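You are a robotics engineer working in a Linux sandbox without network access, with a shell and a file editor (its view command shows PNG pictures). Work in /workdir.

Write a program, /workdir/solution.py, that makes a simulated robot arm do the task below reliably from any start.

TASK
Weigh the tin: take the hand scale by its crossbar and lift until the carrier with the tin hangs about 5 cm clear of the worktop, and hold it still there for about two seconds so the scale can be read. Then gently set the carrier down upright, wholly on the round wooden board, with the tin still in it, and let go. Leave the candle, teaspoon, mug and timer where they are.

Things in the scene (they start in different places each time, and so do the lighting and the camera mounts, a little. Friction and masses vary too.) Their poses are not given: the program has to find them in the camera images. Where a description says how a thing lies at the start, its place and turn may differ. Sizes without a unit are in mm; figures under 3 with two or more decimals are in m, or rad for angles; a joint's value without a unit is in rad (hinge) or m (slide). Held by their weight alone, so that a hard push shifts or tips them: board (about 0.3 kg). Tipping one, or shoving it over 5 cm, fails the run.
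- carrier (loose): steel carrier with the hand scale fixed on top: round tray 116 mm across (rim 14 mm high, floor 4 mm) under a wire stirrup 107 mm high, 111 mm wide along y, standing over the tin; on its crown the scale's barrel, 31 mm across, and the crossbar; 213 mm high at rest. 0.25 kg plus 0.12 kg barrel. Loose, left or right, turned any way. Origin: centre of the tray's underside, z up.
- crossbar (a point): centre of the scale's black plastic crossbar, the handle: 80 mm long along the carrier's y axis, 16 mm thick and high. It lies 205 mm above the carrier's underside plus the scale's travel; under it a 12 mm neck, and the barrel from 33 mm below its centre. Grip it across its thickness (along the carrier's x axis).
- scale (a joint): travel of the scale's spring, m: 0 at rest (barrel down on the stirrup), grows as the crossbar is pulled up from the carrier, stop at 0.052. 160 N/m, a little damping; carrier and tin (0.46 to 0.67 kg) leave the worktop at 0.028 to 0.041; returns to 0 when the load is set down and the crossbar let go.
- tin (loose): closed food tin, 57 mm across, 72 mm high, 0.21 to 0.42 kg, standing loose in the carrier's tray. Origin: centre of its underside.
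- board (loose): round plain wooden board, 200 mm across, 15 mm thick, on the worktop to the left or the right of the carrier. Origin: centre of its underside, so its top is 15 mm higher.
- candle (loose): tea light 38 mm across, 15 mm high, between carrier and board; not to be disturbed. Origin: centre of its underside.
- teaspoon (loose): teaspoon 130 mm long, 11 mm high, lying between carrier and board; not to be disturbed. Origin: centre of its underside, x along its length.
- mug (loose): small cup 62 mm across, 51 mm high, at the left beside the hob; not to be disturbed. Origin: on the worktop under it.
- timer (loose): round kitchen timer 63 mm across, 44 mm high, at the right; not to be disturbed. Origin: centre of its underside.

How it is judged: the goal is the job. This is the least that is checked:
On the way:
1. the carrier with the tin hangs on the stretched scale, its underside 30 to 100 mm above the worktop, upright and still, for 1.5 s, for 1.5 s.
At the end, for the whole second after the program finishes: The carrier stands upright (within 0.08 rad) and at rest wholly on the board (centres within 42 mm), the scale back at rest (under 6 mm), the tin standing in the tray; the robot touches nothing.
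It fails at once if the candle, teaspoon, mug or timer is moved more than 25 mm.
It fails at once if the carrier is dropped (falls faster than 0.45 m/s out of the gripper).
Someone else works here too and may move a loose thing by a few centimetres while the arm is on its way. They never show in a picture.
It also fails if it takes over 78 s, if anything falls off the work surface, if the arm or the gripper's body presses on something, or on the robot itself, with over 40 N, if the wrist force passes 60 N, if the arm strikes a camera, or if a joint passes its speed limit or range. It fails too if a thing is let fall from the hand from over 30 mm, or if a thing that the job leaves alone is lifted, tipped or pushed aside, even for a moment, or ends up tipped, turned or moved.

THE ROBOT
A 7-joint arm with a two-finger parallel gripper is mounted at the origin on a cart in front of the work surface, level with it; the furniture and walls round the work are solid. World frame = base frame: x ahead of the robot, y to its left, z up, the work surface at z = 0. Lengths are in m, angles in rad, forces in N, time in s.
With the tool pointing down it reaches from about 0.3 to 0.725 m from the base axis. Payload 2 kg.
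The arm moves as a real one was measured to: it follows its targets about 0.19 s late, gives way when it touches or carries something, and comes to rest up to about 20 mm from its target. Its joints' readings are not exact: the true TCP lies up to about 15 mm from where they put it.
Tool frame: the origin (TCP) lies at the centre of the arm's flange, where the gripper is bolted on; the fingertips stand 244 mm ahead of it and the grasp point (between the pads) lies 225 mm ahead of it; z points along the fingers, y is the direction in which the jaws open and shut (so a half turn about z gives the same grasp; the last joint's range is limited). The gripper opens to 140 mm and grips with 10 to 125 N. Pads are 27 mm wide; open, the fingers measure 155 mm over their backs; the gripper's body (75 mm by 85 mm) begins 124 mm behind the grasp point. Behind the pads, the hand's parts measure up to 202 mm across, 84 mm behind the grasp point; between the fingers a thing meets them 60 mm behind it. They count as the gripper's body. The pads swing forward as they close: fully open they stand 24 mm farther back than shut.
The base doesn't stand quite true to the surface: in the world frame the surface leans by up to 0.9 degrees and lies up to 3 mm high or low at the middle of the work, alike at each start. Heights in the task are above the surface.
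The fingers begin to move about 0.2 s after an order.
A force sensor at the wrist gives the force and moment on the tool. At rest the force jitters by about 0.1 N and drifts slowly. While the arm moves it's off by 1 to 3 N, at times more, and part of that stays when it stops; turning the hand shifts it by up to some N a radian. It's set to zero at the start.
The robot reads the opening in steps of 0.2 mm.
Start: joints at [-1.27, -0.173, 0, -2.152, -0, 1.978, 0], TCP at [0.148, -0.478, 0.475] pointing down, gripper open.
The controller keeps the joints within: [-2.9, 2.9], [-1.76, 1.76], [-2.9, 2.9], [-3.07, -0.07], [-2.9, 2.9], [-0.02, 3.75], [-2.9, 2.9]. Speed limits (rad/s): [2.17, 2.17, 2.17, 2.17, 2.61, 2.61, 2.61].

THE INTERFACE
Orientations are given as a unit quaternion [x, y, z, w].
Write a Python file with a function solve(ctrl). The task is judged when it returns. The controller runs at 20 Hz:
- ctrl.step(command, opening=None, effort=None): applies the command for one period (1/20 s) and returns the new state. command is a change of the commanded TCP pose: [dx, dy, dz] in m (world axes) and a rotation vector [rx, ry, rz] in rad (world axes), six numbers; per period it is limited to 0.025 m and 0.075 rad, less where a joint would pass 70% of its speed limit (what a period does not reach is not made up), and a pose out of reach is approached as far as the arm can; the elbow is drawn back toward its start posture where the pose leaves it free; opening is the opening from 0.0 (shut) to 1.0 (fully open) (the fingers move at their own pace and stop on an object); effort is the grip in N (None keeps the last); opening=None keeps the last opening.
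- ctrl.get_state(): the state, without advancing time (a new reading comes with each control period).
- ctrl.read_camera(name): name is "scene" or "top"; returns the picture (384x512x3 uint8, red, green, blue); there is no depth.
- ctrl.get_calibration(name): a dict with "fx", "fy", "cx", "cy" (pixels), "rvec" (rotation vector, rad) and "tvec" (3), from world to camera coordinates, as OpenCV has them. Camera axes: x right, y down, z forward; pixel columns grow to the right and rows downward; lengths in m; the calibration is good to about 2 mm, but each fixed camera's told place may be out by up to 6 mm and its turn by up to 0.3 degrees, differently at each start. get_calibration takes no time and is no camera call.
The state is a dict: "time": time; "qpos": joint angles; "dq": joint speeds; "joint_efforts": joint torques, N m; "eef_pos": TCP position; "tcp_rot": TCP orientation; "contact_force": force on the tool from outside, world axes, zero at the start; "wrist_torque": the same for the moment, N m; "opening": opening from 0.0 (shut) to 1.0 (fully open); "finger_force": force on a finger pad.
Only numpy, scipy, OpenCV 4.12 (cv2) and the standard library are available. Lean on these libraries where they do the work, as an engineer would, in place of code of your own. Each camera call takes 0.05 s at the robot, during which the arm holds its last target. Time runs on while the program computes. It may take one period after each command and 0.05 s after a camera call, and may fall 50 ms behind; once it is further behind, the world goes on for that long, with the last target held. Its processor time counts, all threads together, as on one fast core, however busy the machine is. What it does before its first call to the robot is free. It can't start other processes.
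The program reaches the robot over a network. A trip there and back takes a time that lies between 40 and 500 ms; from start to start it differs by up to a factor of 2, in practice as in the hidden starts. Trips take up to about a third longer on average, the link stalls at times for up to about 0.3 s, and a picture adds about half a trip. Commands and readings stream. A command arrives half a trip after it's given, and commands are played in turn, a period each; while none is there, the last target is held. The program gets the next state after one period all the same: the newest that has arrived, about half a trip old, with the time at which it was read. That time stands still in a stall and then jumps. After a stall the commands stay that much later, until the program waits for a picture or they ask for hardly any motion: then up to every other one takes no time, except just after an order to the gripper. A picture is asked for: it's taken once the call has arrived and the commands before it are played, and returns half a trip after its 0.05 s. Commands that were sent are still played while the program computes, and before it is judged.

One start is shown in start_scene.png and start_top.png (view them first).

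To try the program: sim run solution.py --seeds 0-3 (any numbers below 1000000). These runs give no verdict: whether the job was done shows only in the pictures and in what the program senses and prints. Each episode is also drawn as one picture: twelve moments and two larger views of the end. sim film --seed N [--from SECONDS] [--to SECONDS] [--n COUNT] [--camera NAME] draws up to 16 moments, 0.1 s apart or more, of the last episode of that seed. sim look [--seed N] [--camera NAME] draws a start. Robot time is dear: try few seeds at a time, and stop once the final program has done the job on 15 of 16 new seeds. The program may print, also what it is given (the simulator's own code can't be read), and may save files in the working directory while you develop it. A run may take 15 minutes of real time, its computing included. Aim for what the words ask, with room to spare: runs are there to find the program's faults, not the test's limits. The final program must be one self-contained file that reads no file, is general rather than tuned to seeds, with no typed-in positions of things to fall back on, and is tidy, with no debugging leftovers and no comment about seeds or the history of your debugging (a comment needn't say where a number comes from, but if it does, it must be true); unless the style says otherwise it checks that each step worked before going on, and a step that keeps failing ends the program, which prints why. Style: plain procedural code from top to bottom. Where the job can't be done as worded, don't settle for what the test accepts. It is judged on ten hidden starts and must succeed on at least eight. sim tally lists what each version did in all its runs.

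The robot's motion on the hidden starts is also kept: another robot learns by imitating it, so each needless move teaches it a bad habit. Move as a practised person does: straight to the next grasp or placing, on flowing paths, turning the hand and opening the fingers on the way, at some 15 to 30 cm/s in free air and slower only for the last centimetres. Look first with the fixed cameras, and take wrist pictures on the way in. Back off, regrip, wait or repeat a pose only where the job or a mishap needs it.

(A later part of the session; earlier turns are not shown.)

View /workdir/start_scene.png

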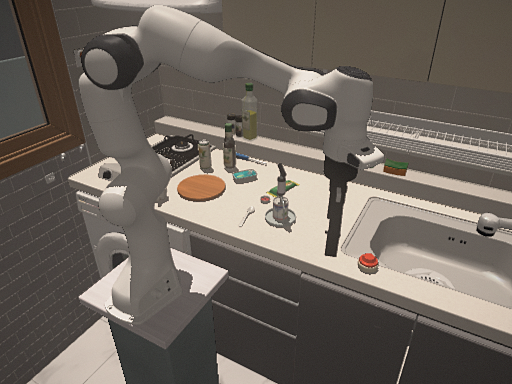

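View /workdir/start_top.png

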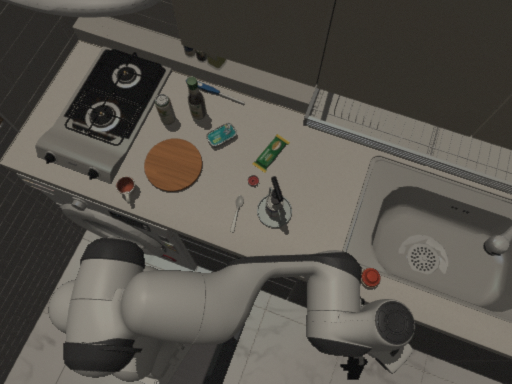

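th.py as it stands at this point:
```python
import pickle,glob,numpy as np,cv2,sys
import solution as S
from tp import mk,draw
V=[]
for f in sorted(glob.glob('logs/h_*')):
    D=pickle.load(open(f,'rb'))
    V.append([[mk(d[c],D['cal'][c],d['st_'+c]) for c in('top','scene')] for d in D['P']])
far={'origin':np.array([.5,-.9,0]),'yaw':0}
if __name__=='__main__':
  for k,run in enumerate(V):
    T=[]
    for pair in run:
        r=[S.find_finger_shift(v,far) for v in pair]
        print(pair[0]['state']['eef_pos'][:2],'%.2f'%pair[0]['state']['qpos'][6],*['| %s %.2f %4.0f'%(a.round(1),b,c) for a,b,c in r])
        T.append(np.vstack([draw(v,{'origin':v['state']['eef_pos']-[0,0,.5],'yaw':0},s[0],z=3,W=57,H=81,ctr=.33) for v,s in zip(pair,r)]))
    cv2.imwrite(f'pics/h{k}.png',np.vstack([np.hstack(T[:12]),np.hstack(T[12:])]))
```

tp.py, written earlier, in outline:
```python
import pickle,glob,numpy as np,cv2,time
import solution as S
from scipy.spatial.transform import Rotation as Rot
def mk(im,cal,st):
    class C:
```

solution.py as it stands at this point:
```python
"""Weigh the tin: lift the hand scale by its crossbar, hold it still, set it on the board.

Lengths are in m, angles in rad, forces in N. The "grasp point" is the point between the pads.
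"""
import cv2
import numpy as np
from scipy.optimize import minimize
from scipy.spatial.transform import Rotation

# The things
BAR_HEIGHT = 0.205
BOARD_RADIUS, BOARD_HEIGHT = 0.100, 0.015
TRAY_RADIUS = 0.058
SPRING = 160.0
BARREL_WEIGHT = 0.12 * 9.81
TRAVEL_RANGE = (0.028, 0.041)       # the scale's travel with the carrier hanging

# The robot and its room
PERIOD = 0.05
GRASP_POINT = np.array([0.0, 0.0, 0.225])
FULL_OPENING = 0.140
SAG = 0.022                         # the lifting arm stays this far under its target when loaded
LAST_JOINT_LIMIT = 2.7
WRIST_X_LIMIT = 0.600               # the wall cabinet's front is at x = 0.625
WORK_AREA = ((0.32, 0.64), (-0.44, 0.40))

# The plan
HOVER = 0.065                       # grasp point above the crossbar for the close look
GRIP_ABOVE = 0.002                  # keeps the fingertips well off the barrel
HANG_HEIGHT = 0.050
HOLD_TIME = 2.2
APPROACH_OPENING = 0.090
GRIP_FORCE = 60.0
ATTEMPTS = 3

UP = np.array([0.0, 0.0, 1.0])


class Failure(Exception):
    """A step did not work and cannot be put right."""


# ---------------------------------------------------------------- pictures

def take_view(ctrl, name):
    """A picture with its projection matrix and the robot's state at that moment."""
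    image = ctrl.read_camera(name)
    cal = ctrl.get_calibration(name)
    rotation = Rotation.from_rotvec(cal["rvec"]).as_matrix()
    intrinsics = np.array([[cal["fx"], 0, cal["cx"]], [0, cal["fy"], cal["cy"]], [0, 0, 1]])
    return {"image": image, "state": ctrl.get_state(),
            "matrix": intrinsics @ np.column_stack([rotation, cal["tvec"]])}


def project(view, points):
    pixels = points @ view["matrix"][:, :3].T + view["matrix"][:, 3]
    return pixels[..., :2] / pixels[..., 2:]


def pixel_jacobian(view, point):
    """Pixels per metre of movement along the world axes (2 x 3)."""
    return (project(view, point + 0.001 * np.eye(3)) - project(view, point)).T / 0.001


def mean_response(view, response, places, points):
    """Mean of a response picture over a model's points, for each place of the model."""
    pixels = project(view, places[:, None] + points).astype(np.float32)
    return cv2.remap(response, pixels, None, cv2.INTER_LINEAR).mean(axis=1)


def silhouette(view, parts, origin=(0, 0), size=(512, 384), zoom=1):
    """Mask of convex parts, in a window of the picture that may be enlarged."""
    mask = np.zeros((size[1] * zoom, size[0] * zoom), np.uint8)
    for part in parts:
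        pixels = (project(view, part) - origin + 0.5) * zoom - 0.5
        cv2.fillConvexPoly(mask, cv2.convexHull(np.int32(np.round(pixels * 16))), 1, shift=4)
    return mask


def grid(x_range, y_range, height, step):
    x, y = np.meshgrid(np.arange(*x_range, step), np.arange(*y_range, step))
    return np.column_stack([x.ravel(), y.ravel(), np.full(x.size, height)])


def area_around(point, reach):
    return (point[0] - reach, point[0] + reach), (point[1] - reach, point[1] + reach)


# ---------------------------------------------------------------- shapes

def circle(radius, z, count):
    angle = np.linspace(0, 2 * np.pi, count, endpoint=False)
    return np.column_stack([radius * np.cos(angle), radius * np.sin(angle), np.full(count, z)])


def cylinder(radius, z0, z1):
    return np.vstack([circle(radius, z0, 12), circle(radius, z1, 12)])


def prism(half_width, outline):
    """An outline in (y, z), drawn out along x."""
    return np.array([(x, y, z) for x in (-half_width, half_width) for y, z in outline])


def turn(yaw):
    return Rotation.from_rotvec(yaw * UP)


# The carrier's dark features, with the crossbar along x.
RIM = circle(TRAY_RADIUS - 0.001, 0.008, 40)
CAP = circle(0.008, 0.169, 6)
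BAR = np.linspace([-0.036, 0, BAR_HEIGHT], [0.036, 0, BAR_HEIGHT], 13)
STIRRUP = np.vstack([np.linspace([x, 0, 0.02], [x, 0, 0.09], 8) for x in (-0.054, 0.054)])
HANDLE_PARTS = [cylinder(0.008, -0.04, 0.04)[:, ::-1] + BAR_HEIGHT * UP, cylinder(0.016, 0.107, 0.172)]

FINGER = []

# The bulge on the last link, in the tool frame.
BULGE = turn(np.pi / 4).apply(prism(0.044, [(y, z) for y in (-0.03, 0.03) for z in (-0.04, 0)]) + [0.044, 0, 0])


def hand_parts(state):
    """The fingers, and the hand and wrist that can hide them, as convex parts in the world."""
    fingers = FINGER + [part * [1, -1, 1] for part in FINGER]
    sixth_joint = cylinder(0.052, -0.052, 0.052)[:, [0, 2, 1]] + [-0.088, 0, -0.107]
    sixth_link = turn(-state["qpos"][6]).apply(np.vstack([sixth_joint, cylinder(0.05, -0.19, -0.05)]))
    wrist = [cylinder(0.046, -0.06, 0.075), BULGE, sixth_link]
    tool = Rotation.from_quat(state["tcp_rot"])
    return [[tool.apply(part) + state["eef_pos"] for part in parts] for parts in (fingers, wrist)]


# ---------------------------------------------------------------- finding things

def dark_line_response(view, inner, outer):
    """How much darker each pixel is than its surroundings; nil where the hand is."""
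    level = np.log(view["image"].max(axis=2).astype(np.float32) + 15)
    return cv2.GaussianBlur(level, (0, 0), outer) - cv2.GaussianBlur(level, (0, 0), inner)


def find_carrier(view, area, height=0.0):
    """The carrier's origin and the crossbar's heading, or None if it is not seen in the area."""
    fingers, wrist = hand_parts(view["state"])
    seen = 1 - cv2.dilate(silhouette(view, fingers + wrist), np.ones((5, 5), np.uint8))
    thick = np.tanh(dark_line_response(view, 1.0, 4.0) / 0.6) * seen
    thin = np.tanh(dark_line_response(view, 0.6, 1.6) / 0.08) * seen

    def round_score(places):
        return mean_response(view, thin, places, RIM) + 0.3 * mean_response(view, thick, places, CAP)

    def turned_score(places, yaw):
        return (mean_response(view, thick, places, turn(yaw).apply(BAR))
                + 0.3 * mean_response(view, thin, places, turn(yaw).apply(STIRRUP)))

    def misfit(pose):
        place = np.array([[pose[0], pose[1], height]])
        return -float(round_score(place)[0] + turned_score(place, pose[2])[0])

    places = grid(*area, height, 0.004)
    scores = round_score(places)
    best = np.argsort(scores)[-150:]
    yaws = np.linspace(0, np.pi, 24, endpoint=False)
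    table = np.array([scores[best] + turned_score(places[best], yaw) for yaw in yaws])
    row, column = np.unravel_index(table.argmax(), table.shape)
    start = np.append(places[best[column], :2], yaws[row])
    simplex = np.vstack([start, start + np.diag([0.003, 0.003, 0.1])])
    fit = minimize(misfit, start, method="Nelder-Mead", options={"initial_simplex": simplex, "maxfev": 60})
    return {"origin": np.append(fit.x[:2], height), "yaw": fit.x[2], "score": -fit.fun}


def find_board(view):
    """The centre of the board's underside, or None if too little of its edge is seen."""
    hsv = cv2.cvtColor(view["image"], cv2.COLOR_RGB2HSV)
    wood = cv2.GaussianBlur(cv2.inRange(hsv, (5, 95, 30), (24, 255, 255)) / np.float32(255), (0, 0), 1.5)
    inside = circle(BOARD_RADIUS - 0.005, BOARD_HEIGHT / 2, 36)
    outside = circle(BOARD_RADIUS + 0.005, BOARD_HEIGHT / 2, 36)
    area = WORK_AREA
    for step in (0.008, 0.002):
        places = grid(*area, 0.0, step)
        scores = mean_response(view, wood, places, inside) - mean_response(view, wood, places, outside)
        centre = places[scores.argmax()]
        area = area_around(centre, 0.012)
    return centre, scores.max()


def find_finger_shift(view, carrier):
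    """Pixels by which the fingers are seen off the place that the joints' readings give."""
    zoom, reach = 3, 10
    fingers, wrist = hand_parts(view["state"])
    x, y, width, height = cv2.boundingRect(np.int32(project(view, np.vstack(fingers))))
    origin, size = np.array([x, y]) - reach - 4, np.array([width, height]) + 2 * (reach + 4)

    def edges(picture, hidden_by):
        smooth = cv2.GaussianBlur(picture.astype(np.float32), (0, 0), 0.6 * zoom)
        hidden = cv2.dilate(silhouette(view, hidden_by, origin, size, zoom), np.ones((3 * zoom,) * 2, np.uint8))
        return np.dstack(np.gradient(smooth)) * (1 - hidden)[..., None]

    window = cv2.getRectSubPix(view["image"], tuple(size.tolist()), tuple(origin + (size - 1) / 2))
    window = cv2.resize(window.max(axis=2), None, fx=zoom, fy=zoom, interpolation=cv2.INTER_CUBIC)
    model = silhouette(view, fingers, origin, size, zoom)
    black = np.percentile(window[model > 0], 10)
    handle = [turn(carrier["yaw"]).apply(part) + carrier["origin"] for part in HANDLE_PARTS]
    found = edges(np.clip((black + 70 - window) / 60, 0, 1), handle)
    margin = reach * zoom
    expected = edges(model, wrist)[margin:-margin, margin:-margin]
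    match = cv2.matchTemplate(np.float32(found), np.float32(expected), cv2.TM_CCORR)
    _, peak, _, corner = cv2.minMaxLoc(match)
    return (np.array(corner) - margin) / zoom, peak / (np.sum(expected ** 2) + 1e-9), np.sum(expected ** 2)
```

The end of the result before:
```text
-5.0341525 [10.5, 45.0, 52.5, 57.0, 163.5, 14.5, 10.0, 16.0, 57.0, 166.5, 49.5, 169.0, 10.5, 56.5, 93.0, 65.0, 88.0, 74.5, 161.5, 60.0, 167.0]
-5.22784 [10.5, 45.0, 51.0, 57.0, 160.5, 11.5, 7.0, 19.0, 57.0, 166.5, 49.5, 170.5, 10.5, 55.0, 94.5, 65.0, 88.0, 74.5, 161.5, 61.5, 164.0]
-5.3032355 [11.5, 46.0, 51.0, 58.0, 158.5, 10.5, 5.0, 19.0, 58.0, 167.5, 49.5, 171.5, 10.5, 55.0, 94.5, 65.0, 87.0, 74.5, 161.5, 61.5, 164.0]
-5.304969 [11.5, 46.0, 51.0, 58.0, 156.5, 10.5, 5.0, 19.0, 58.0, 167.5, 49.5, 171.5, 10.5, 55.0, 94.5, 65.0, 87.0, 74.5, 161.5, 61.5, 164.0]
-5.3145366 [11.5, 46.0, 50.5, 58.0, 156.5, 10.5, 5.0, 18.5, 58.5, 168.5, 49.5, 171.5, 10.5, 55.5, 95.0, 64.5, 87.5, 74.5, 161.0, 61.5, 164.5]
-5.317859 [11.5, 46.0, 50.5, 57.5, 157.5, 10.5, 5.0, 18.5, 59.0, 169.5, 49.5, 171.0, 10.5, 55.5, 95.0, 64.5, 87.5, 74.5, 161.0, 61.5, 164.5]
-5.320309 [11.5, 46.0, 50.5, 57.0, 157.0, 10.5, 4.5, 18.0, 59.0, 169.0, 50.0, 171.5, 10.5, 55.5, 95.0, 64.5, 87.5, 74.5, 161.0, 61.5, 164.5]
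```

```bash
cd /workdir; python - <<'E'
s=open('solution.py').read()
s=s.replace('FINGER = []\n','''# One finger's pad, inner link and outer link at APPROACH_OPENING, in the tool frame; fitted to pictures.
FINGER = [prism(0.0115, [(0.046, 0.2355), (0.0505, 0.2355), (0.057, 0.157), (0.046, 0.157)]),
          prism(0.0105, [(0.0045, 0.075), (0.018, 0.070), (0.059, 0.169), (0.050, 0.1715)]),
          prism(0.0105, [(0.0555, 0.095), (0.0645, 0.0875), (0.0745, 0.161), (0.0615, 0.1645)])]
''')
open('solution.py','w').write(s)
E
python th.py
```

View /workdir/pics/h1.png

```text
[ 0.467 -0.287] -0.49 | [-3.7 -1.3] 0.70   32 | [-2.3  2.3] 0.68  109
[ 0.466 -0.289] -0.02 | [-3.  -1.3] 0.71   31 | [-2.3  2.3] 0.64   85
[ 0.466 -0.289] 0.51 | [-3.  -0.3] 0.61   26 | [-2.7  2.7] 0.59   47
[ 0.466 -0.289] 1.03 | [-2.   0.3] 0.52   17 | [-2.3  2.7] 0.65   73
[ 0.466 -0.289] 1.55 | [-3.  0.] 0.43   11 | [-2.3  2.3] 0.63   95
[ 0.466 -0.289] 2.07 | [-3.7 -1.3] 0.69   21 | [-2.3  2.7] 0.66  122
[ 0.476 -0.153] 2.19 | [-3.3 -0.7] 0.68   33 | [-2.3  2.7] 0.70  118
[ 0.477 -0.151] 1.72 | [-3.   0.3] 0.70   17 | [-2.   2.7] 0.64   95
[ 0.477 -0.151] 1.21 | [-3.  1.] 0.75   20 | [-2.   2.3] 0.73   72
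[ 0.476 -0.151] 0.69 | [-2.7  0.3] 0.69   26 | [-2.7  2.3] 0.61   45
[ 0.476 -0.151] 0.18 | [-3.  0.] 0.70   31 | [-2.3  2.3] 0.72   81
[ 0.476 -0.151] -0.34 | [-3.3  0. ] 0.75   33 | [-2.3  2.3] 0.72  106
[0.477 0.019] -0.28 | [-3.   0.7] 0.78   43 | [-2.   2.3] 0.76  110
[0.477 0.02 ] 0.23 | [-2.7  0.7] 0.71   33 | [-2.   2.3] 0.71   83
[0.477 0.02 ] 0.75 | [-2.3  1. ] 0.70   30 | [-2.3  2.3] 0.56   46
[0.477 0.02 ] 1.27 | [-2.  2.] 0.80   27 | [-1.7  2.3] 0.59   47
[0.477 0.02 ] 1.79 | [-2.7  1.7] 0.70   39 | [-2.   2.3] 0.69   84
[0.477 0.02 ] 2.31 | [-3.   1.3] 0.65   54 | [-2.   2.3] 0.75  111
[0.465 0.167] 2.43 | [-2.7  2.3] 0.63   73 | [-1.7  2.7] 0.78  105
[0.464 0.169] 1.97 | [-2.3  2. ] 0.67   58 | [-2.   2.3] 0.71   81
[0.464 0.169] 1.46 | [-2.  2.] 0.78   37 | [-1.7  2. ] 0.71   44
[0.464 0.169] 0.95 | [-2.  2.] 0.72   33 | [-2.   2.3] 0.71   48
[0.464 0.169] 0.43 | [-2.3  1.7] 0.78   43 | [-2.   2.3] 0.75   82
[0.464 0.169] -0.09 | [-2.7  2. ] 0.77   60 | [-2.  2.] 0.81  108
[ 0.467 -0.287] -0.49 | [-2.  -0.3] 0.69   32 | [-1.7 -0.3] 0.84  107
[ 0.466 -0.289] -0.02 | [-1.7 -0.7] 0.77   31 | [-1.7 -0.3] 0.79   84
[ 0.466 -0.289] 0.50 | [-1.7  0. ] 0.75   26 | [-1.7 -0.3] 0.71   47
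[ 0.466 -0.289] 1.03 | [-1.   0.3] 0.62   19 | [-1.3 -0.3] 0.72   71
[ 0.466 -0.288] 1.55 | [-2.   0.7] 0.73   12 | [-1.7  0. ] 0.70   93
[ 0.466 -0.288] 2.07 | [-2.3 -0.7] 0.68   26 | [-1.7  0.3] 0.80  119
[ 0.476 -0.153] 2.19 | [-2.   0.3] 0.68   37 | [-1.3  0.3] 0.83  117
[ 0.477 -0.151] 1.72 | [-1.7  0.7] 0.82   18 | [-1.3  0. ] 0.73   93
[ 0.476 -0.151] 1.21 | [-1.7  0.7] 0.86   21 | [-1.3  0. ] 0.80   71
[ 0.476 -0.151] 0.69 | [-1.3  1. ] 0.70   27 | [-1.3 -0.3] 0.72   45
[ 0.476 -0.151] 0.18 | [-1.7  0.3] 0.58   31 | [-1.7  0. ] 0.78   80
[ 0.476 -0.151] -0.34 | [-2.   0.3] 0.74   33 | [-1.7  0. ] 0.82  105
[0.477 0.019] -0.28 | [-1.7  1. ] 0.80   44 | [-1.3  0.3] 0.81  109
[0.477 0.02 ] 0.23 | [-1.3  0.7] 0.76   33 | [-1.3  0.3] 0.70   83
[0.477 0.02 ] 0.75 | [-1.   1.3] 0.73   30 | [-1.3  0.7] 0.67   46
[0.477 0.02 ] 1.27 | [-1.   1.3] 0.78   26 | [-1.   0.7] 0.70   46
[0.477 0.02 ] 1.79 | [-1.7  1.3] 0.72   37 | [-1.3  0.3] 0.67   83
[0.477 0.02 ] 2.31 | [-1.7  1.7] 0.70   52 | [-1.3  0.7] 0.81  109
[0.465 0.167] 2.43 | [-1.3  2. ] 0.64   72 | [-1.  1.] 0.79  104
[0.464 0.169] 1.97 | [-0.7  2.3] 0.69   56 | [-1.  1.] 0.72   80
[0.464 0.169] 1.46 | [-0.7  2.3] 0.74   37 | [-1.3  0.7] 0.68   44
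[0.464 0.169] 0.95 | [-0.7  2. ] 0.71   34 | [-1.3  0.7] 0.73   50
[0.464 0.169] 0.43 | [-1.   1.7] 0.77   44 | [-1.3  0.7] 0.79   81
[0.464 0.169] -0.09 | [-1.3  1.7] 0.78   59 | [-1.3  0.7] 0.84  107
```

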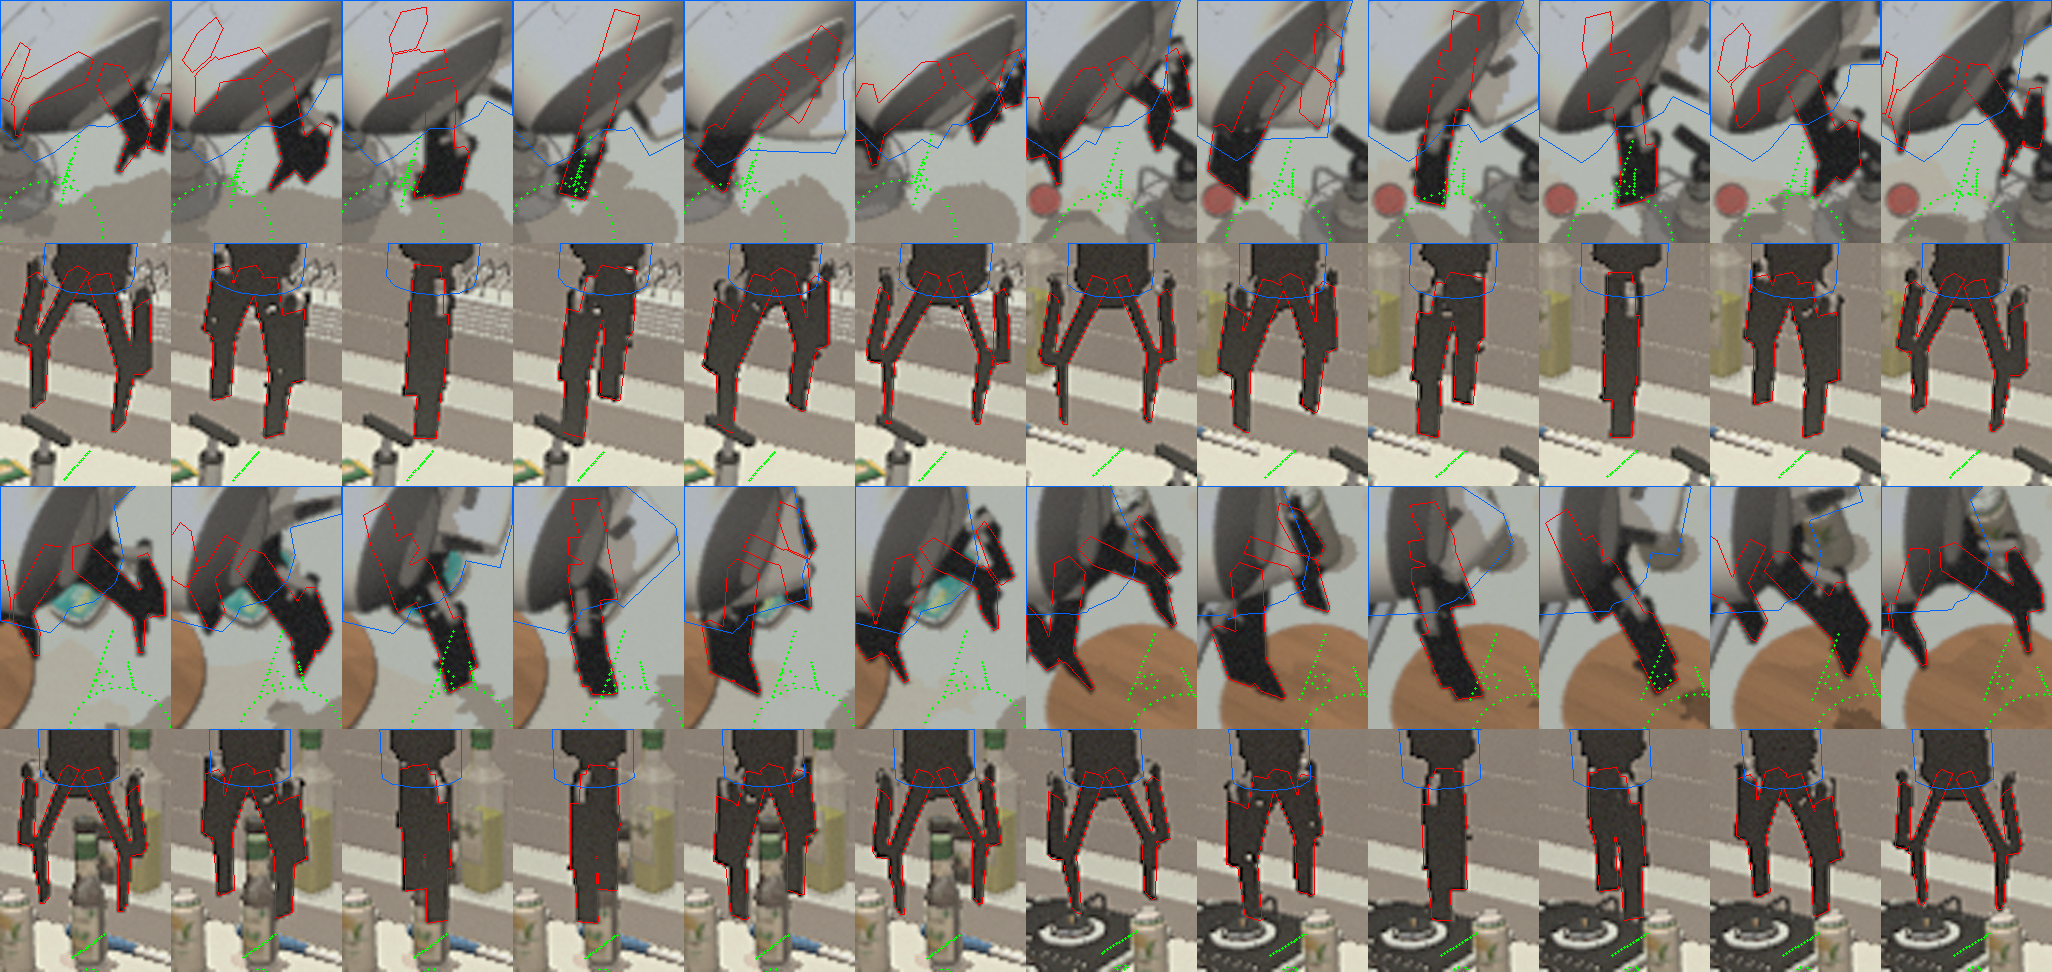

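```bash
cd /workdir; python - <<'E'
s=open('solution.py').read()
s=s.replace("from scipy.optimize import minimize","from scipy.optimize import least_squares, minimize")
a=s.index('def pixel_jacobian');b=s.index('def mean_response');s=s[:a]+s[b:]
s=s.replace('''    return {"origin": np.append(fit.x[:2], height), "yaw": fit.x[2], "score": -fit.fun}
''','''    if -fit.fun < MIN_CARRIER_SCORE:
        return None
    return {"origin": np.append(fit.x[:2], height), "yaw": fit.x[2], "score": -fit.fun}
''')
s=s.replace("    return centre, scores.max()\n","    return centre if scores.max() > MIN_BOARD_SCORE else None\n")
s=s.replace("    return (np.array(corner) - margin) / zoom, peak / (np.sum(expected ** 2) + 1e-9), np.sum(expected ** 2)\n",
'''    if peak < max(MIN_FINGER_EDGE, MIN_FINGER_SHARE * np.sum(expected ** 2)):
        return None
    return (np.array(corner) - margin) / zoom
''')
s=s.replace("joints' readings give.\"","joints' readings give, or None.\"")
s=s.replace('''UP = np.array''','''# What counts as seen
MIN_CARRIER_SCORE = 0.55
MIN_BOARD_SCORE = 0.25
MIN_FINGER_EDGE, MIN_FINGER_SHARE = 5.0, 0.35

UP = np.array''')
s+='''

def look_for_board(ctrl):
    """The board's centre and the view it was seen in; the scene camera helps if the arm hides it."""
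    for name in ("top", "scene"):
        view = take_view(ctrl, name)
        board = find_board(view)
        if board is not None:
            return board, view
    raise Failure("the board is not to be seen")


def look_closely(ctrl, near):
    """With the hand over the carrier: where the joints must read the grasp point to have it on the crossbar.

    Fingers and carrier are measured in the same pictures, so the errors of the
    cameras' mounts and of the joints' readings both drop out.
    """
    views = [take_view(ctrl, name) for name in ("top", "scene")]
    sightings = [(find_carrier(view, area_around(near, 0.07)), view) for view in views]
    sightings = [(carrier, view) for carrier, view in sightings if carrier is not None]
    if not sightings:
        return None
    clearest, clearest_view = max(sightings, key=lambda sighting: sighting[0]["score"])
    wanted = []
    for carrier, view in sightings:
        shift = find_finger_shift(view, carrier)
        if shift is not None and np.linalg.norm(carrier["origin"] - clearest["origin"]) < 0.025:
            wanted.append((view, project(view, carrier["origin"] + BAR_HEIGHT * UP) - shift))
    if not wanted:
        return None
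    bar = clearest["origin"] + BAR_HEIGHT * UP

    def misfit(point):
        in_pictures = [(project(view, point) - pixel) / 0.7 for view, pixel in wanted]
        return np.concatenate(in_pictures + [(point - bar) / 0.012])

    aim = least_squares(misfit, bar, loss="soft_l1").x
    return {**clearest, "aim": aim, "camera": clearest_view["name"]}


# ---------------------------------------------------------------- poses: grasp point x, y, z, yaw, lean

def tool_rotation(pose):
    """Pointing down, turned by the yaw, and leaning about the direction in which the jaws shut."""
    return Rotation.from_euler("ZYX", [pose[3], pose[4], np.pi])


def flange_position(pose):
    return pose[:3] - tool_rotation(pose).apply(GRASP_POINT)


def grasp_point(state):
    return state["eef_pos"] + Rotation.from_quat(state["tcp_rot"]).apply(GRASP_POINT)


def shifted(pose, offset):
    return pose + np.append(offset, [0, 0])


def last_joint(pose):
    return np.arctan2(pose[1], pose[0]) - pose[3]


def awkwardness(pose):
    """Penalty for coming near the wall cabinet or the end of the last joint's range."""
    reach = flange_position(pose)[0] + tool_rotation(pose).apply(WRIST_OUTLINE)[:, 0].max()
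    return 25 * max(0.0, reach - WRIST_X_LIMIT) + 50 * max(0.0, abs(last_joint(pose)) - LAST_JOINT_LIMIT)


def grasp_pose(point, yaw):
    """The pose with the least lean that keeps the wrist off the cabinet."""
    poses = [np.append(point, [yaw, lean]) for lean in np.linspace(-0.3, 0.3, 13)]
    return min(poses, key=lambda pose: abs(pose[4]) + awkwardness(pose))


def carry_pose(pose, place):
    """The pose moved level to a place, turned about the vertical no more than is needed there."""
    poses = [np.array([*place[:2], pose[2], pose[3] + extra, pose[4]]) for extra in np.linspace(-1.2, 1.2, 25)]
    return min(poses, key=lambda there: 0.3 * abs(there[3] - pose[3]) + awkwardness(there))


def choose_grasp(now, carrier, board):
    """Of the half turns that give the same grip, the one that is easiest from here to the board."""
    def effort(grasp):
        place = carry_pose(grasp, board)
        turning = abs(grasp[3] - now[3]) + abs(last_joint(grasp) - last_joint(now)) + 2 * abs(place[3] - grasp[3])
        return turning + 8 * (abs(grasp[4]) + awkwardness(grasp) + awkwardness(place))

    bar = carrier["origin"] + BAR_HEIGHT * UP
    return min((grasp_pose(bar, carrier["yaw"] + k * np.pi) for k in (-2, -1, 0, 1)), key=effort)


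# ---------------------------------------------------------------- moving

def send(arm, pose, opening=None):
    """One control period towards a pose; the opening is in m."""
    move = flange_position(pose) - flange_position(arm["target"])
    rotate = (tool_rotation(pose) * tool_rotation(arm["target"]).inv()).as_rotvec()
    arm["target"] = pose
    share = None if opening is None else opening / FULL_OPENING
    return arm["ctrl"].step(np.append(move, rotate), share, GRIP_FORCE)


def glide(arm, goal, speed, ramp, arch=0.0, opening=None):
    """Move to a pose, gaining and losing speed smoothly over `ramp` s, on a path arched upward by `arch`."""
    start = arm["target"]
    cruise = max(np.linalg.norm(goal[:3] - start[:3]) / speed, abs(goal[3] - start[3]) / 1.2,
                 abs(last_joint(goal) - last_joint(start)) / 1.3, ramp)
    count = int(np.ceil((cruise + ramp) / PERIOD))
    time = (np.arange(count) + 0.5) * PERIOD
    pace = np.sin(np.pi / 2 * np.minimum(np.minimum(time, time[::-1]) / ramp, 1)) ** 2
    rise = arch * np.sin(np.pi * np.arange(1, count + 1) / count) ** 2
    for progress, height in zip(np.cumsum(pace) / pace.sum(), rise):
        send(arm, shifted(start + progress * (goal - start), height * UP), opening)


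def wait(arm, seconds, until=lambda state: False):
    """Keep the target for some seconds of the robot's time, or until a condition holds; returns the states."""
    states = [arm["ctrl"].get_state()]
    while states[-1]["time"] < states[0]["time"] + seconds and not until(states[-1]):
        states.append(send(arm, arm["target"]))
    return states


def settle(arm):
    """Let the arm catch up with its target; returns the state then."""
    wait(arm, 0.3)
    return wait(arm, 1.5, lambda state: np.abs(state["dq"]).max() < 0.02)[-1]


def upward_force(states):
    return np.mean([state["contact_force"][2] for state in states])


def holds_crossbar(state):
    return 0.010 < state["opening"] * FULL_OPENING < 0.020 and state["finger_force"] > GRIP_FORCE / 2


# ---------------------------------------------------------------- the steps

def grip_crossbar(arm, grasp):
    """Reach over the carrier, look again, go down and grip. Returns what the later steps need, or None."""
    ctrl = arm["ctrl"]
    hover = shifted(grasp, HOVER * UP)
    far = np.linalg.norm(hover[:2] - arm["target"][:2])
    glide(arm, hover, 0.28, 0.6, arch=0.08 * far, opening=APPROACH_OPENING)
    carrier = look_closely(ctrl, grasp)
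    if carrier is None:
        print("The carrier and the fingers were not both seen.")
        return None

    above = ctrl.get_state()
    lag = hover[:3] - grasp_point(above)
    yaw = grasp[3] + (carrier["yaw"] - grasp[3] + np.pi / 2) % np.pi - np.pi / 2
    aim = carrier["aim"] + GRIP_ABOVE * UP
    goal = grasp_pose(carrier["origin"], yaw)
    goal[:3] = aim + lag
    glide(arm, goal, 0.12, 0.45)

    check = find_carrier(take_view(ctrl, carrier["camera"]), area_around(carrier["origin"], 0.07))
    state = ctrl.get_state()
    if state["contact_force"][2] - above["contact_force"][2] > 5.0:
        print("The fingers met something on the way down.")
        return None
    if check is not None and np.linalg.norm(check["origin"] - carrier["origin"]) > 0.008:
        print("The carrier was moved.")
        return None
    miss = aim - grasp_point(state)
    if np.linalg.norm(miss) > 0.006:
        glide(arm, shifted(goal, miss), 0.05, 0.2)

    free = [send(arm, arm["target"], 0.012 + (APPROACH_OPENING - 0.012) * rest ** 2) for rest in np.linspace(0.9, 0, 12)]
    send(arm, arm["target"], 0.0)
    state = wait(arm, 1.5, holds_crossbar)[-1]
    if not holds_crossbar(state):
        print("The fingers did not shut on the crossbar.")
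        return None
    return {"target_z": arm["target"][2], "z": grasp_point(state)[2], "free_force": upward_force(free),
            "camera_to_arm": carrier["aim"] - carrier["origin"]}


def lift_and_hold(arm, grip):
    """Lift until the carrier hangs clear and hold it still. Returns the load."""
    rise = HANG_HEIGHT + np.mean(TRAVEL_RANGE) + SAG
    for _ in range(ATTEMPTS):
        glide(arm, shifted(arm["target"], rise * UP), 0.07, 0.6)
        settle(arm)
        states = wait(arm, 0.4)
        load = grip["free_force"] - upward_force(states)
        if load < 2.5 or not holds_crossbar(states[-1]):
            raise Failure("the carrier did not come up with the hand")
        travel = np.clip((load - BARREL_WEIGHT) / SPRING, *TRAVEL_RANGE)
        height = grasp_point(states[-1])[2] - grip["z"] - travel
        rise = HANG_HEIGHT - height
        if abs(rise) < 0.013:
            wait(arm, HOLD_TIME - 0.8)
            print(f"The carrier hangs {1000 * height:.0f} mm clear; the wrist carries {load:.1f} N.")
            return load
    raise Failure("the carrier could not be brought to the weighing height")


def carry_to_board(arm, grip):
    """Carry it level to over the board, and see that the board is still there. Returns the pose over its centre."""
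    board, _ = look_for_board(arm["ctrl"])
    for _ in range(ATTEMPTS):
        glide(arm, carry_pose(arm["target"], board + grip["camera_to_arm"]), 0.22, 0.8)
        planned, (board, _) = board, look_for_board(arm["ctrl"])
        if not holds_crossbar(arm["ctrl"].get_state()):
            raise Failure("the crossbar slipped from the fingers")
        if np.linalg.norm(board - planned) < 0.012:
            return
    raise Failure("the board keeps moving")


def set_down(arm, grip, load):
    """Lower until the board carries the load and the spring is slack."""
    hanging_force = arm["ctrl"].get_state()["contact_force"][2]
    drop = arm["target"][2] - (grip["target_z"] + BOARD_HEIGHT)
    for _ in range(ATTEMPTS):
        glide(arm, shifted(arm["target"], -drop * UP), 0.045, 0.5)
        settle(arm)
        carried = load - (upward_force(wait(arm, 0.1)) - hanging_force)
        travel = (carried - BARREL_WEIGHT) / SPRING
        if travel < 0.003:
            return
        drop = min(travel + 0.002, 0.012)
    raise Failure("the board does not take the carrier's weight")


def let_go(arm):
    def clear(state):
        return state["opening"] * FULL_OPENING > 0.025

    send(arm, arm["target"], APPROACH_OPENING)
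    if not clear(wait(arm, 1.5, clear)[-1]):
        raise Failure("the fingers do not open")
    glide(arm, shifted(arm["target"], 0.07 * UP), 0.16, 0.4)


def check_result(ctrl):
    board, view = look_for_board(ctrl)
    carrier = find_carrier(view, area_around(board, 0.08), BOARD_HEIGHT)
    if carrier is None:
        raise Failure("the carrier is not seen on the board")
    off_centre = np.linalg.norm((carrier["origin"] - board)[:2])
    if off_centre > BOARD_RADIUS - TRAY_RADIUS:
        raise Failure("the carrier overhangs the board")
    print(f"The carrier stands on the board, {1000 * off_centre:.0f} mm from its centre.")


def weigh_tin(ctrl):
    state = ctrl.get_state()
    heading = Rotation.from_quat(state["tcp_rot"]).apply([1, 0, 0])
    arm = {"ctrl": ctrl, "target": np.append(grasp_point(state), [np.arctan2(heading[1], heading[0]), 0])}

    board, view = look_for_board(ctrl)
    carrier = find_carrier(view, WORK_AREA) or find_carrier(take_view(ctrl, "scene"), WORK_AREA)
    if carrier is None:
        raise Failure("the carrier is not to be seen")
    grasp = choose_grasp(arm["target"], carrier, board)

    for _ in range(ATTEMPTS):
        grip = grip_crossbar(arm, grasp)
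        if grip is not None:
            break
    else:
        raise Failure("the crossbar could not be gripped")

    load = lift_and_hold(arm, grip)
    carry_to_board(arm, grip)
    set_down(arm, grip, load)
    let_go(arm)
    check_result(ctrl)


def solve(ctrl):
    try:
        weigh_tin(ctrl)
    except Failure as failure:
        print(f"Stopped: {failure}.")
'''
s=s.replace('return {"image": image,','return {"name": name, "image": image,')
s=s.replace("+ [0.044, 0, 0])\n","+ [0.044, 0, 0])\nWRIST_OUTLINE = np.vstack([BULGE, cylinder(0.046, -0.19, 0)])\n")
open('solution.py','w').write(s)
E
cat > wrap.txt <<'E'

import pickle as _pk
_solve=solve
class _P:
    def __init__(s,c): s.c=c;s.L=[];s.P=[];s.sum=np.zeros(3);s.ev=[]
    def step(s,cmd,o=None,e=None):
        st=s.c.step(cmd,o,e);s.sum=s.sum+cmd[:3];s.L.append((st,s.sum,o));return st
    def get_state(s): return s.c.get_state()
    def get_calibration(s,n): return s.c.get_calibration(n)
    def read_camera(s,n):
        im=s.c.read_camera(n);s.P.append((n,im,s.c.get_state(),s.ev[-1][0] if s.ev else ''));return im
def solve(ctrl):
    p=_P(ctrl);g=globals();s0=ctrl.get_state()
    def wrap(n,pr):
        f=g[n]
        def w(*a,**k):
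            if not pr:p.ev.append((n,ctrl.get_state()['time']))
            r=f(*a,**k)
            if pr:
                with np.printoptions(precision=4,suppress=True,legacy='1.25'):print('  %.2f'%ctrl.get_state()['time'],n,r)
            return r
        g[n]=w
    for n in('grip_crossbar','lift_and_hold','carry_to_board','set_down','let_go','check_result'):wrap(n,0)
    for n in('find_carrier','find_board','find_finger_shift','look_closely','choose_grasp'):wrap(n,1)
    _solve(p)
    print([(n,round(t,2)) for n,t in p.ev])
    for n in('top','scene'):p.read_camera(n)
    tag='%d'%(abs(ctrl.get_calibration('top')['tvec'][0])*1e6);print('log',tag)
    _pk.dump(dict(L=p.L,P=p.P,ev=p.ev,s0=s0,cal={n:ctrl.get_calibration(n) for n in('top','scene')}),open('/workdir/logs/r_%s.pk'%tag,'wb'))
E
cat > tb.py <<'E'
import numpy as np,solution as S,glob,pickle,time
from th import V
from tp import mk
np.set_printoptions(precision=3,suppress=True,linewidth=200)
for run in V:
    for k in(0,1):
        B=[S.find_board(p[k]) for p in run];m=np.median([b for b in B if b is not None],0)
        print(m,[None if b is None else int(1e3*np.linalg.norm(b-m)) for b in B])
S.MIN_CARRIER_SCORE=0
for f in sorted(glob.glob('data/g*')):
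    d=pickle.load(open(f,'rb'));v=mk(d['top'],d['cal_top'],d['s0']);w=mk(d['scene'],d['cal_scene'],d['s0'])
    c=S.find_carrier(v,S.WORK_AREA);b=S.find_board(v);t=time.process_time();g=S.choose_grasp(np.array([.148,-.478,.25,-1.27,0]),c,b);t=time.process_time()-t
    p=S.carry_pose(g,b);c2=S.find_carrier(w,S.WORK_AREA)
    o=((.32,.64),(c['origin'][1]+.09,.4)) if c['origin'][1]<0 else ((.32,.64),(-.44,c['origin'][1]-.09))
    print(g,'q7 %.2f'%S.last_joint(g),'aw %.2f'%S.awkwardness(g),'turn %.1f q7 %.2f'%(p[3]-g[3],S.last_joint(p)),'%.3f'%t,np.linalg.norm(c2['origin']-c['origin']).round(3),'false',[round(S.find_carrier(x,o)['score'],2) for x in(v,w)])
E
OMP_NUM_THREADS=1 python tb.py
```

```text
[ 0.46 -0.28  0.  ] [0, 0, 0, 0, 0, 0, 0, 0, 0, 0, 0, 0, 0, 0, 0, 0, 0, 0, 0, 0, 0, 0, 0, 0]
[ 0.45  -0.282  0.   ] [0, 0, 0, 0, 0, 0, 0, 0, 0, 0, 0, 0, 0, 0, 0, 0, 0, 0, 0, 0, 0, 0, 0, 0]
[0.496 0.234 0.   ] [0, 0, 0, 0, 0, 0, 2, 2, 2, 2, 2, 2, 2, 0, 2, 0, 2, 2, 0, 0, 0, 0, 0, 0]
[0.504 0.234 0.   ] [4, 4, 4, 4, 4, 4, 4, 2, 0, 2, 0, 0, 0, 0, 0, 0, 0, 0, None, None, None, None, None, None]
[ 0.447 -0.244  0.205 -1.416  0.   ] q7 0.92 aw 0.00 turn 0.0 q7 1.76 0.006 0.011 false [np.float64(0.62), np.float64(1.14)]
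[ 0.474  0.126  0.205 -0.475  0.   ] q7 0.74 aw 0.00 turn 0.0 q7 -0.07 0.004 0.006 false [np.float64(0.44), np.float64(0.52)]
[ 0.55   0.032  0.205 -1.708  0.   ] q7 1.77 aw 0.00 turn 0.0 q7 1.31 0.005 0.009 false [np.float64(0.62), np.float64(0.52)]
[ 0.483 -0.137  0.205 -1.578  0.   ] q7 1.30 aw 0.00 turn 0.0 q7 1.80 0.005 0.006 false [np.float64(0.58), np.float64(0.88)]
[ 0.466 -0.303  0.205  0.576  0.   ] q7 -1.15 aw 0.00 turn 0.0 q7 -0.27 0.005 0.008 false [np.float64(0.63), np.float64(0.73)]
[ 0.465 -0.205  0.205 -0.015  0.   ] q7 -0.40 aw 0.00 turn 0.0 q7 0.15 0.004 0.002 false [np.float64(0.69), np.float64(0.72)]
[0.439 0.194 0.205 0.117 0.   ] q7 0.30 aw 0.00 turn 0.0 q7 -0.64 0.004 0.005 false [np.float64(0.61), np.float64(0.58)]
[ 0.436  0.101  0.205 -1.018  0.   ] q7 1.25 aw 0.00 turn 0.0 q7 0.47 0.004 0.01 false [np.float64(0.39), np.float64(0.44)]
[ 0.508 -0.222  0.205 -1.887  0.   ] q7 1.47 aw 0.00 turn 0.0 q7 2.02 0.004 0.009 false [np.float64(0.48), np.float64(0.87)]
[ 0.521 -0.224  0.205 -1.943  0.   ] q7 1.54 aw 0.00 turn 0.0 q7 2.38 0.004 0.008 false [np.float64(0.57), np.float64(0.64)]
[ 0.524  0.151  0.205 -0.559  0.   ] q7 0.84 aw 0.00 turn 0.0 q7 -0.06 0.004 0.008 false [np.float64(0.46), np.float64(0.62)]
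[ 0.406 -0.132  0.205 -0.511  0.   ] q7 0.20 aw 0.00 turn 0.0 q7 0.63 0.005 0.006 false [np.float64(0.63), np.float64(1.13)]
[0.495 0.023 0.205 0.608 0.   ] q7 -0.56 aw 0.00 turn 0.0 q7 -1.13 0.005 0.008 false [np.float64(0.54), np.float64(0.47)]
[ 0.444  0.156  0.205 -0.195  0.   ] q7 0.53 aw 0.00 turn 0.0 q7 -0.37 0.004 0.004 false [np.float64(0.56), np.float64(0.55)]
[ 0.549  0.086  0.205 -1.69   0.   ] q7 1.85 aw 0.00 turn 0.0 q7 1.24 0.005 0.006 false [np.float64(0.54), np.float64(0.49)]
[ 0.421 -0.309  0.205 -2.279  0.   ] q7 1.65 aw 0.00 turn 0.0 q7 2.32 0.004 0.008 false [np.float64(0.47), np.float64(1.14)]
```

```bash
cd /workdir; cat solution.py wrap.txt > dev.py; sim run dev.py --seeds 1-4 | grep -v drawn
```

```text
seed 1: ran (21.57 s, 0.15 s of it while the program computed)
  peaks (forces smoothed over 0.04 s; joint_speed as a share of its limit): {'wrist_N': 8.19, 'joint_speed': 0.33}
  printed:
      0.22 find_board [ 0.478 -0.202  0.   ]
      0.31 find_carrier {'origin': array([0.5496, 0.0322, 0.    ]), 'yaw': 1.433580607759219, 'score': 1.5822824239730835}
      0.31 choose_grasp [ 0.5496  0.0322  0.205  -1.708   0.    ]
      3.92 find_carrier {'origin': array([0.5495, 0.0319, 0.    ]), 'yaw': 1.429003419818776, 'score': 1.3743298053741455}
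      3.92 find_carrier {'origin': array([0.5539, 0.0247, 0.    ]), 'yaw': 1.4361455347729735, 'score': 2.041924476623535}
      3.97 find_finger_shift [-4.  4.]
      3.97 find_finger_shift [-2.      1.3333]
      3.97 look_closely {'origin': array([0.5539, 0.0247, 0.    ]), 'yaw': 1.4361455347729735, 'score': 2.041924476623535, 'aim': array([0.5652, 0.0245, 0.206 ]), 'camera': 'scene'}
      5.30 find_carrier {'origin': array([0.5535, 0.0243, 0.    ]), 'yaw': 1.4368314172868581, 'score': 1.5820611715316772}
    The carrier hangs 46 mm clear; the wrist carries 7.7 N.
      12.39 find_board [ 0.478 -0.202  0.   ]
      14.64 find_board [ 0.478 -0.202  0.   ]
      19.51 find_board [ 0.478 -0.202  0.   ]
      19.51 find_carrier {'origin': array([ 0.4688, -0.1929,  0.015 ]), 'yaw': 1.4806602898164112, 'score': 0.9552721977233887}
    The carrier stands on the board, 13 mm from its centre.
    [('grip_crossbar', 0.31), ('lift_and_hold', 6.21), ('carry_to_board', 12.06), ('set_down', 14.64), ('let_go', 17.84), ('check_result', 19.19)]
    log 257684
seed 2: ran (22.42 s, 0.15 s of it while the program computed)
  peaks (forces smoothed over 0.04 s; joint_speed as a share of its limit): {'wrist_N': 6.27, 'joint_speed': 0.25}
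  printed:
      0.19 find_board [0.468 0.166 0.   ]
      0.29 find_carrier {'origin': array([ 0.4468, -0.244 ,  0.    ]), 'yaw': 1.7251702960619222, 'score': 1.6784780025482178}
      0.29 choose_grasp [ 0.4468 -0.244   0.205  -1.4164  0.    ]
      2.86 find_carrier {'origin': array([ 0.4462, -0.2443,  0.    ]), 'yaw': 1.7299008089422943, 'score': 0.9951068162918091}
      2.86 find_carrier {'origin': array([ 0.4372, -0.239 ,  0.    ]), 'yaw': 1.754967898959491, 'score': 2.1683740615844727}
      2.92 find_finger_shift None
      2.92 find_finger_shift [-4.  1.]
      2.92 look_closely {'origin': array([ 0.4372, -0.239 ,  0.    ]), 'yaw': 1.754967898959491, 'score': 2.1683740615844727, 'aim': array([ 0.4436, -0.25  ,  0.2085]), 'camera': 'scene'}
      4.22 find_carrier {'origin': array([ 0.4373, -0.2388,  0.    ]), 'yaw': 1.7875035486815158, 'score': 1.4950478076934814}
    The carrier hangs 58 mm clear; the wrist carries 6.2 N.
      10.92 find_board [0.468 0.166 0.   ]
      13.92 find_board [0.468 0.166 0.   ]
      20.46 find_board [0.468 0.166 0.   ]
      20.46 find_carrier {'origin': array([0.4577, 0.1537, 0.015 ]), 'yaw': 1.808804556467966, 'score': 1.1854703426361084}
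    The carrier stands on the board, 16 mm from its centre.
    [('grip_crossbar', 0.29), ('lift_and_hold', 5.52), ('carry_to_board', 10.52), ('set_down', 13.92), ('let_go', 18.47), ('check_result', 20.02)]
    log 258410
seed 3: ran (24.76 s, 0.15 s of it while the program computed)
  peaks (forces smoothed over 0.04 s; joint_speed as a share of its limit): {'wrist_N': 7.61, 'joint_speed': 0.25}; upsets: ['board was moved 25 mm at 15.0 s']
  printed:
      0.23 find_board [ 0.496 -0.298  0.   ]
      0.33 find_carrier {'origin': array([0.4743, 0.1265, 0.    ]), 'yaw': 2.6663208116977164, 'score': 1.6264288425445557}
      0.33 choose_grasp [ 0.4743  0.1265  0.205  -0.4753  0.    ]
      4.12 find_carrier {'origin': array([0.4749, 0.1265, 0.    ]), 'yaw': 2.655276513796811, 'score': 0.8087098598480225}
      4.12 find_carrier {'origin': array([0.4695, 0.1289, 0.    ]), 'yaw': 2.657553546985148, 'score': 1.7703800201416016}
      4.17 find_finger_shift None
      4.17 find_finger_shift [-2.6667  1.6667]
      4.17 look_closely {'origin': array([0.4695, 0.1289, 0.    ]), 'yaw': 2.657553546985148, 'score': 1.7703800201416016, 'aim': array([0.4778, 0.123 , 0.2098]), 'camera': 'scene'}
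      5.46 find_carrier {'origin': array([0.4707, 0.1296, 0.    ]), 'yaw': 2.6590363555270153, 'score': 1.3506243228912354}
    The carrier hangs 46 mm clear; the wrist carries 7.3 N.
      12.70 find_board [ 0.496 -0.298  0.   ]
      15.83 find_board [ 0.484 -0.278  0.   ]
      17.78 find_board [ 0.484 -0.278  0.   ]
      22.73 find_board [ 0.484 -0.278  0.   ]
      22.73 find_carrier {'origin': array([ 0.4895, -0.2735,  0.015 ]), 'yaw': 2.6276610754798364, 'score': 0.9436670541763306}
    The carrier stands on the board, 7 mm from its centre.
    [('grip_crossbar', 0.33), ('lift_and_hold', 6.41), ('carry_to_board', 12.32), ('set_down', 17.78), ('let_go', 21.02), ('check_result', 22.37)]
    log 274379
seed 4: ran (22.54 s, 0.13 s of it while the program computed)
  peaks (forces smoothed over 0.04 s; joint_speed as a share of its limit): {'wrist_N': 6.54, 'joint_speed': 0.18}
  printed:
      0.30 find_board [0.46  0.064 0.   ]
      0.35 find_carrier {'origin': array([ 0.4654, -0.2054,  0.    ]), 'yaw': -0.015447608890679036, 'score': 1.684086799621582}
      0.35 choose_grasp [ 0.4654 -0.2054  0.205  -0.0154  0.    ]
      3.33 find_carrier {'origin': array([ 0.4658, -0.2054,  0.    ]), 'yaw': -0.0010505626354248086, 'score': 1.5182645320892334}
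      3.33 find_carrier {'origin': array([ 0.4674, -0.2043,  0.    ]), 'yaw': -0.029231774327170976, 'score': 1.8379576206207275}
      3.42 find_finger_shift [-3.3333  4.    ]
      3.42 find_finger_shift [-3.3333  1.    ]
      3.42 look_closely {'origin': array([ 0.4674, -0.2043,  0.    ]), 'yaw': -0.029231774327170976, 'score': 1.8379576206207275, 'aim': array([ 0.4797, -0.2109,  0.2048]), 'camera': 'scene'}
      5.05 find_carrier {'origin': array([ 0.4677, -0.2036,  0.    ]), 'yaw': -0.04179802676115309, 'score': 1.8671855926513672}
    The carrier hangs 56 mm clear; the wrist carries 6.3 N.
      11.40 find_board [0.458 0.064 0.   ]
      13.88 find_board [0.46  0.064 0.   ]
      20.28 find_board [0.46  0.064 0.   ]
      20.28 find_carrier {'origin': array([0.4359, 0.0627, 0.015 ]), 'yaw': -0.013688216912498732, 'score': 1.5336134433746338}
    The carrier stands on the board, 24 mm from its centre.
    [('grip_crossbar', 0.35), ('lift_and_hold', 6.06), ('carry_to_board', 10.95), ('set_down', 13.88), ('let_go', 18.36), ('check_result', 19.82)]
    log 260544
4 run
```

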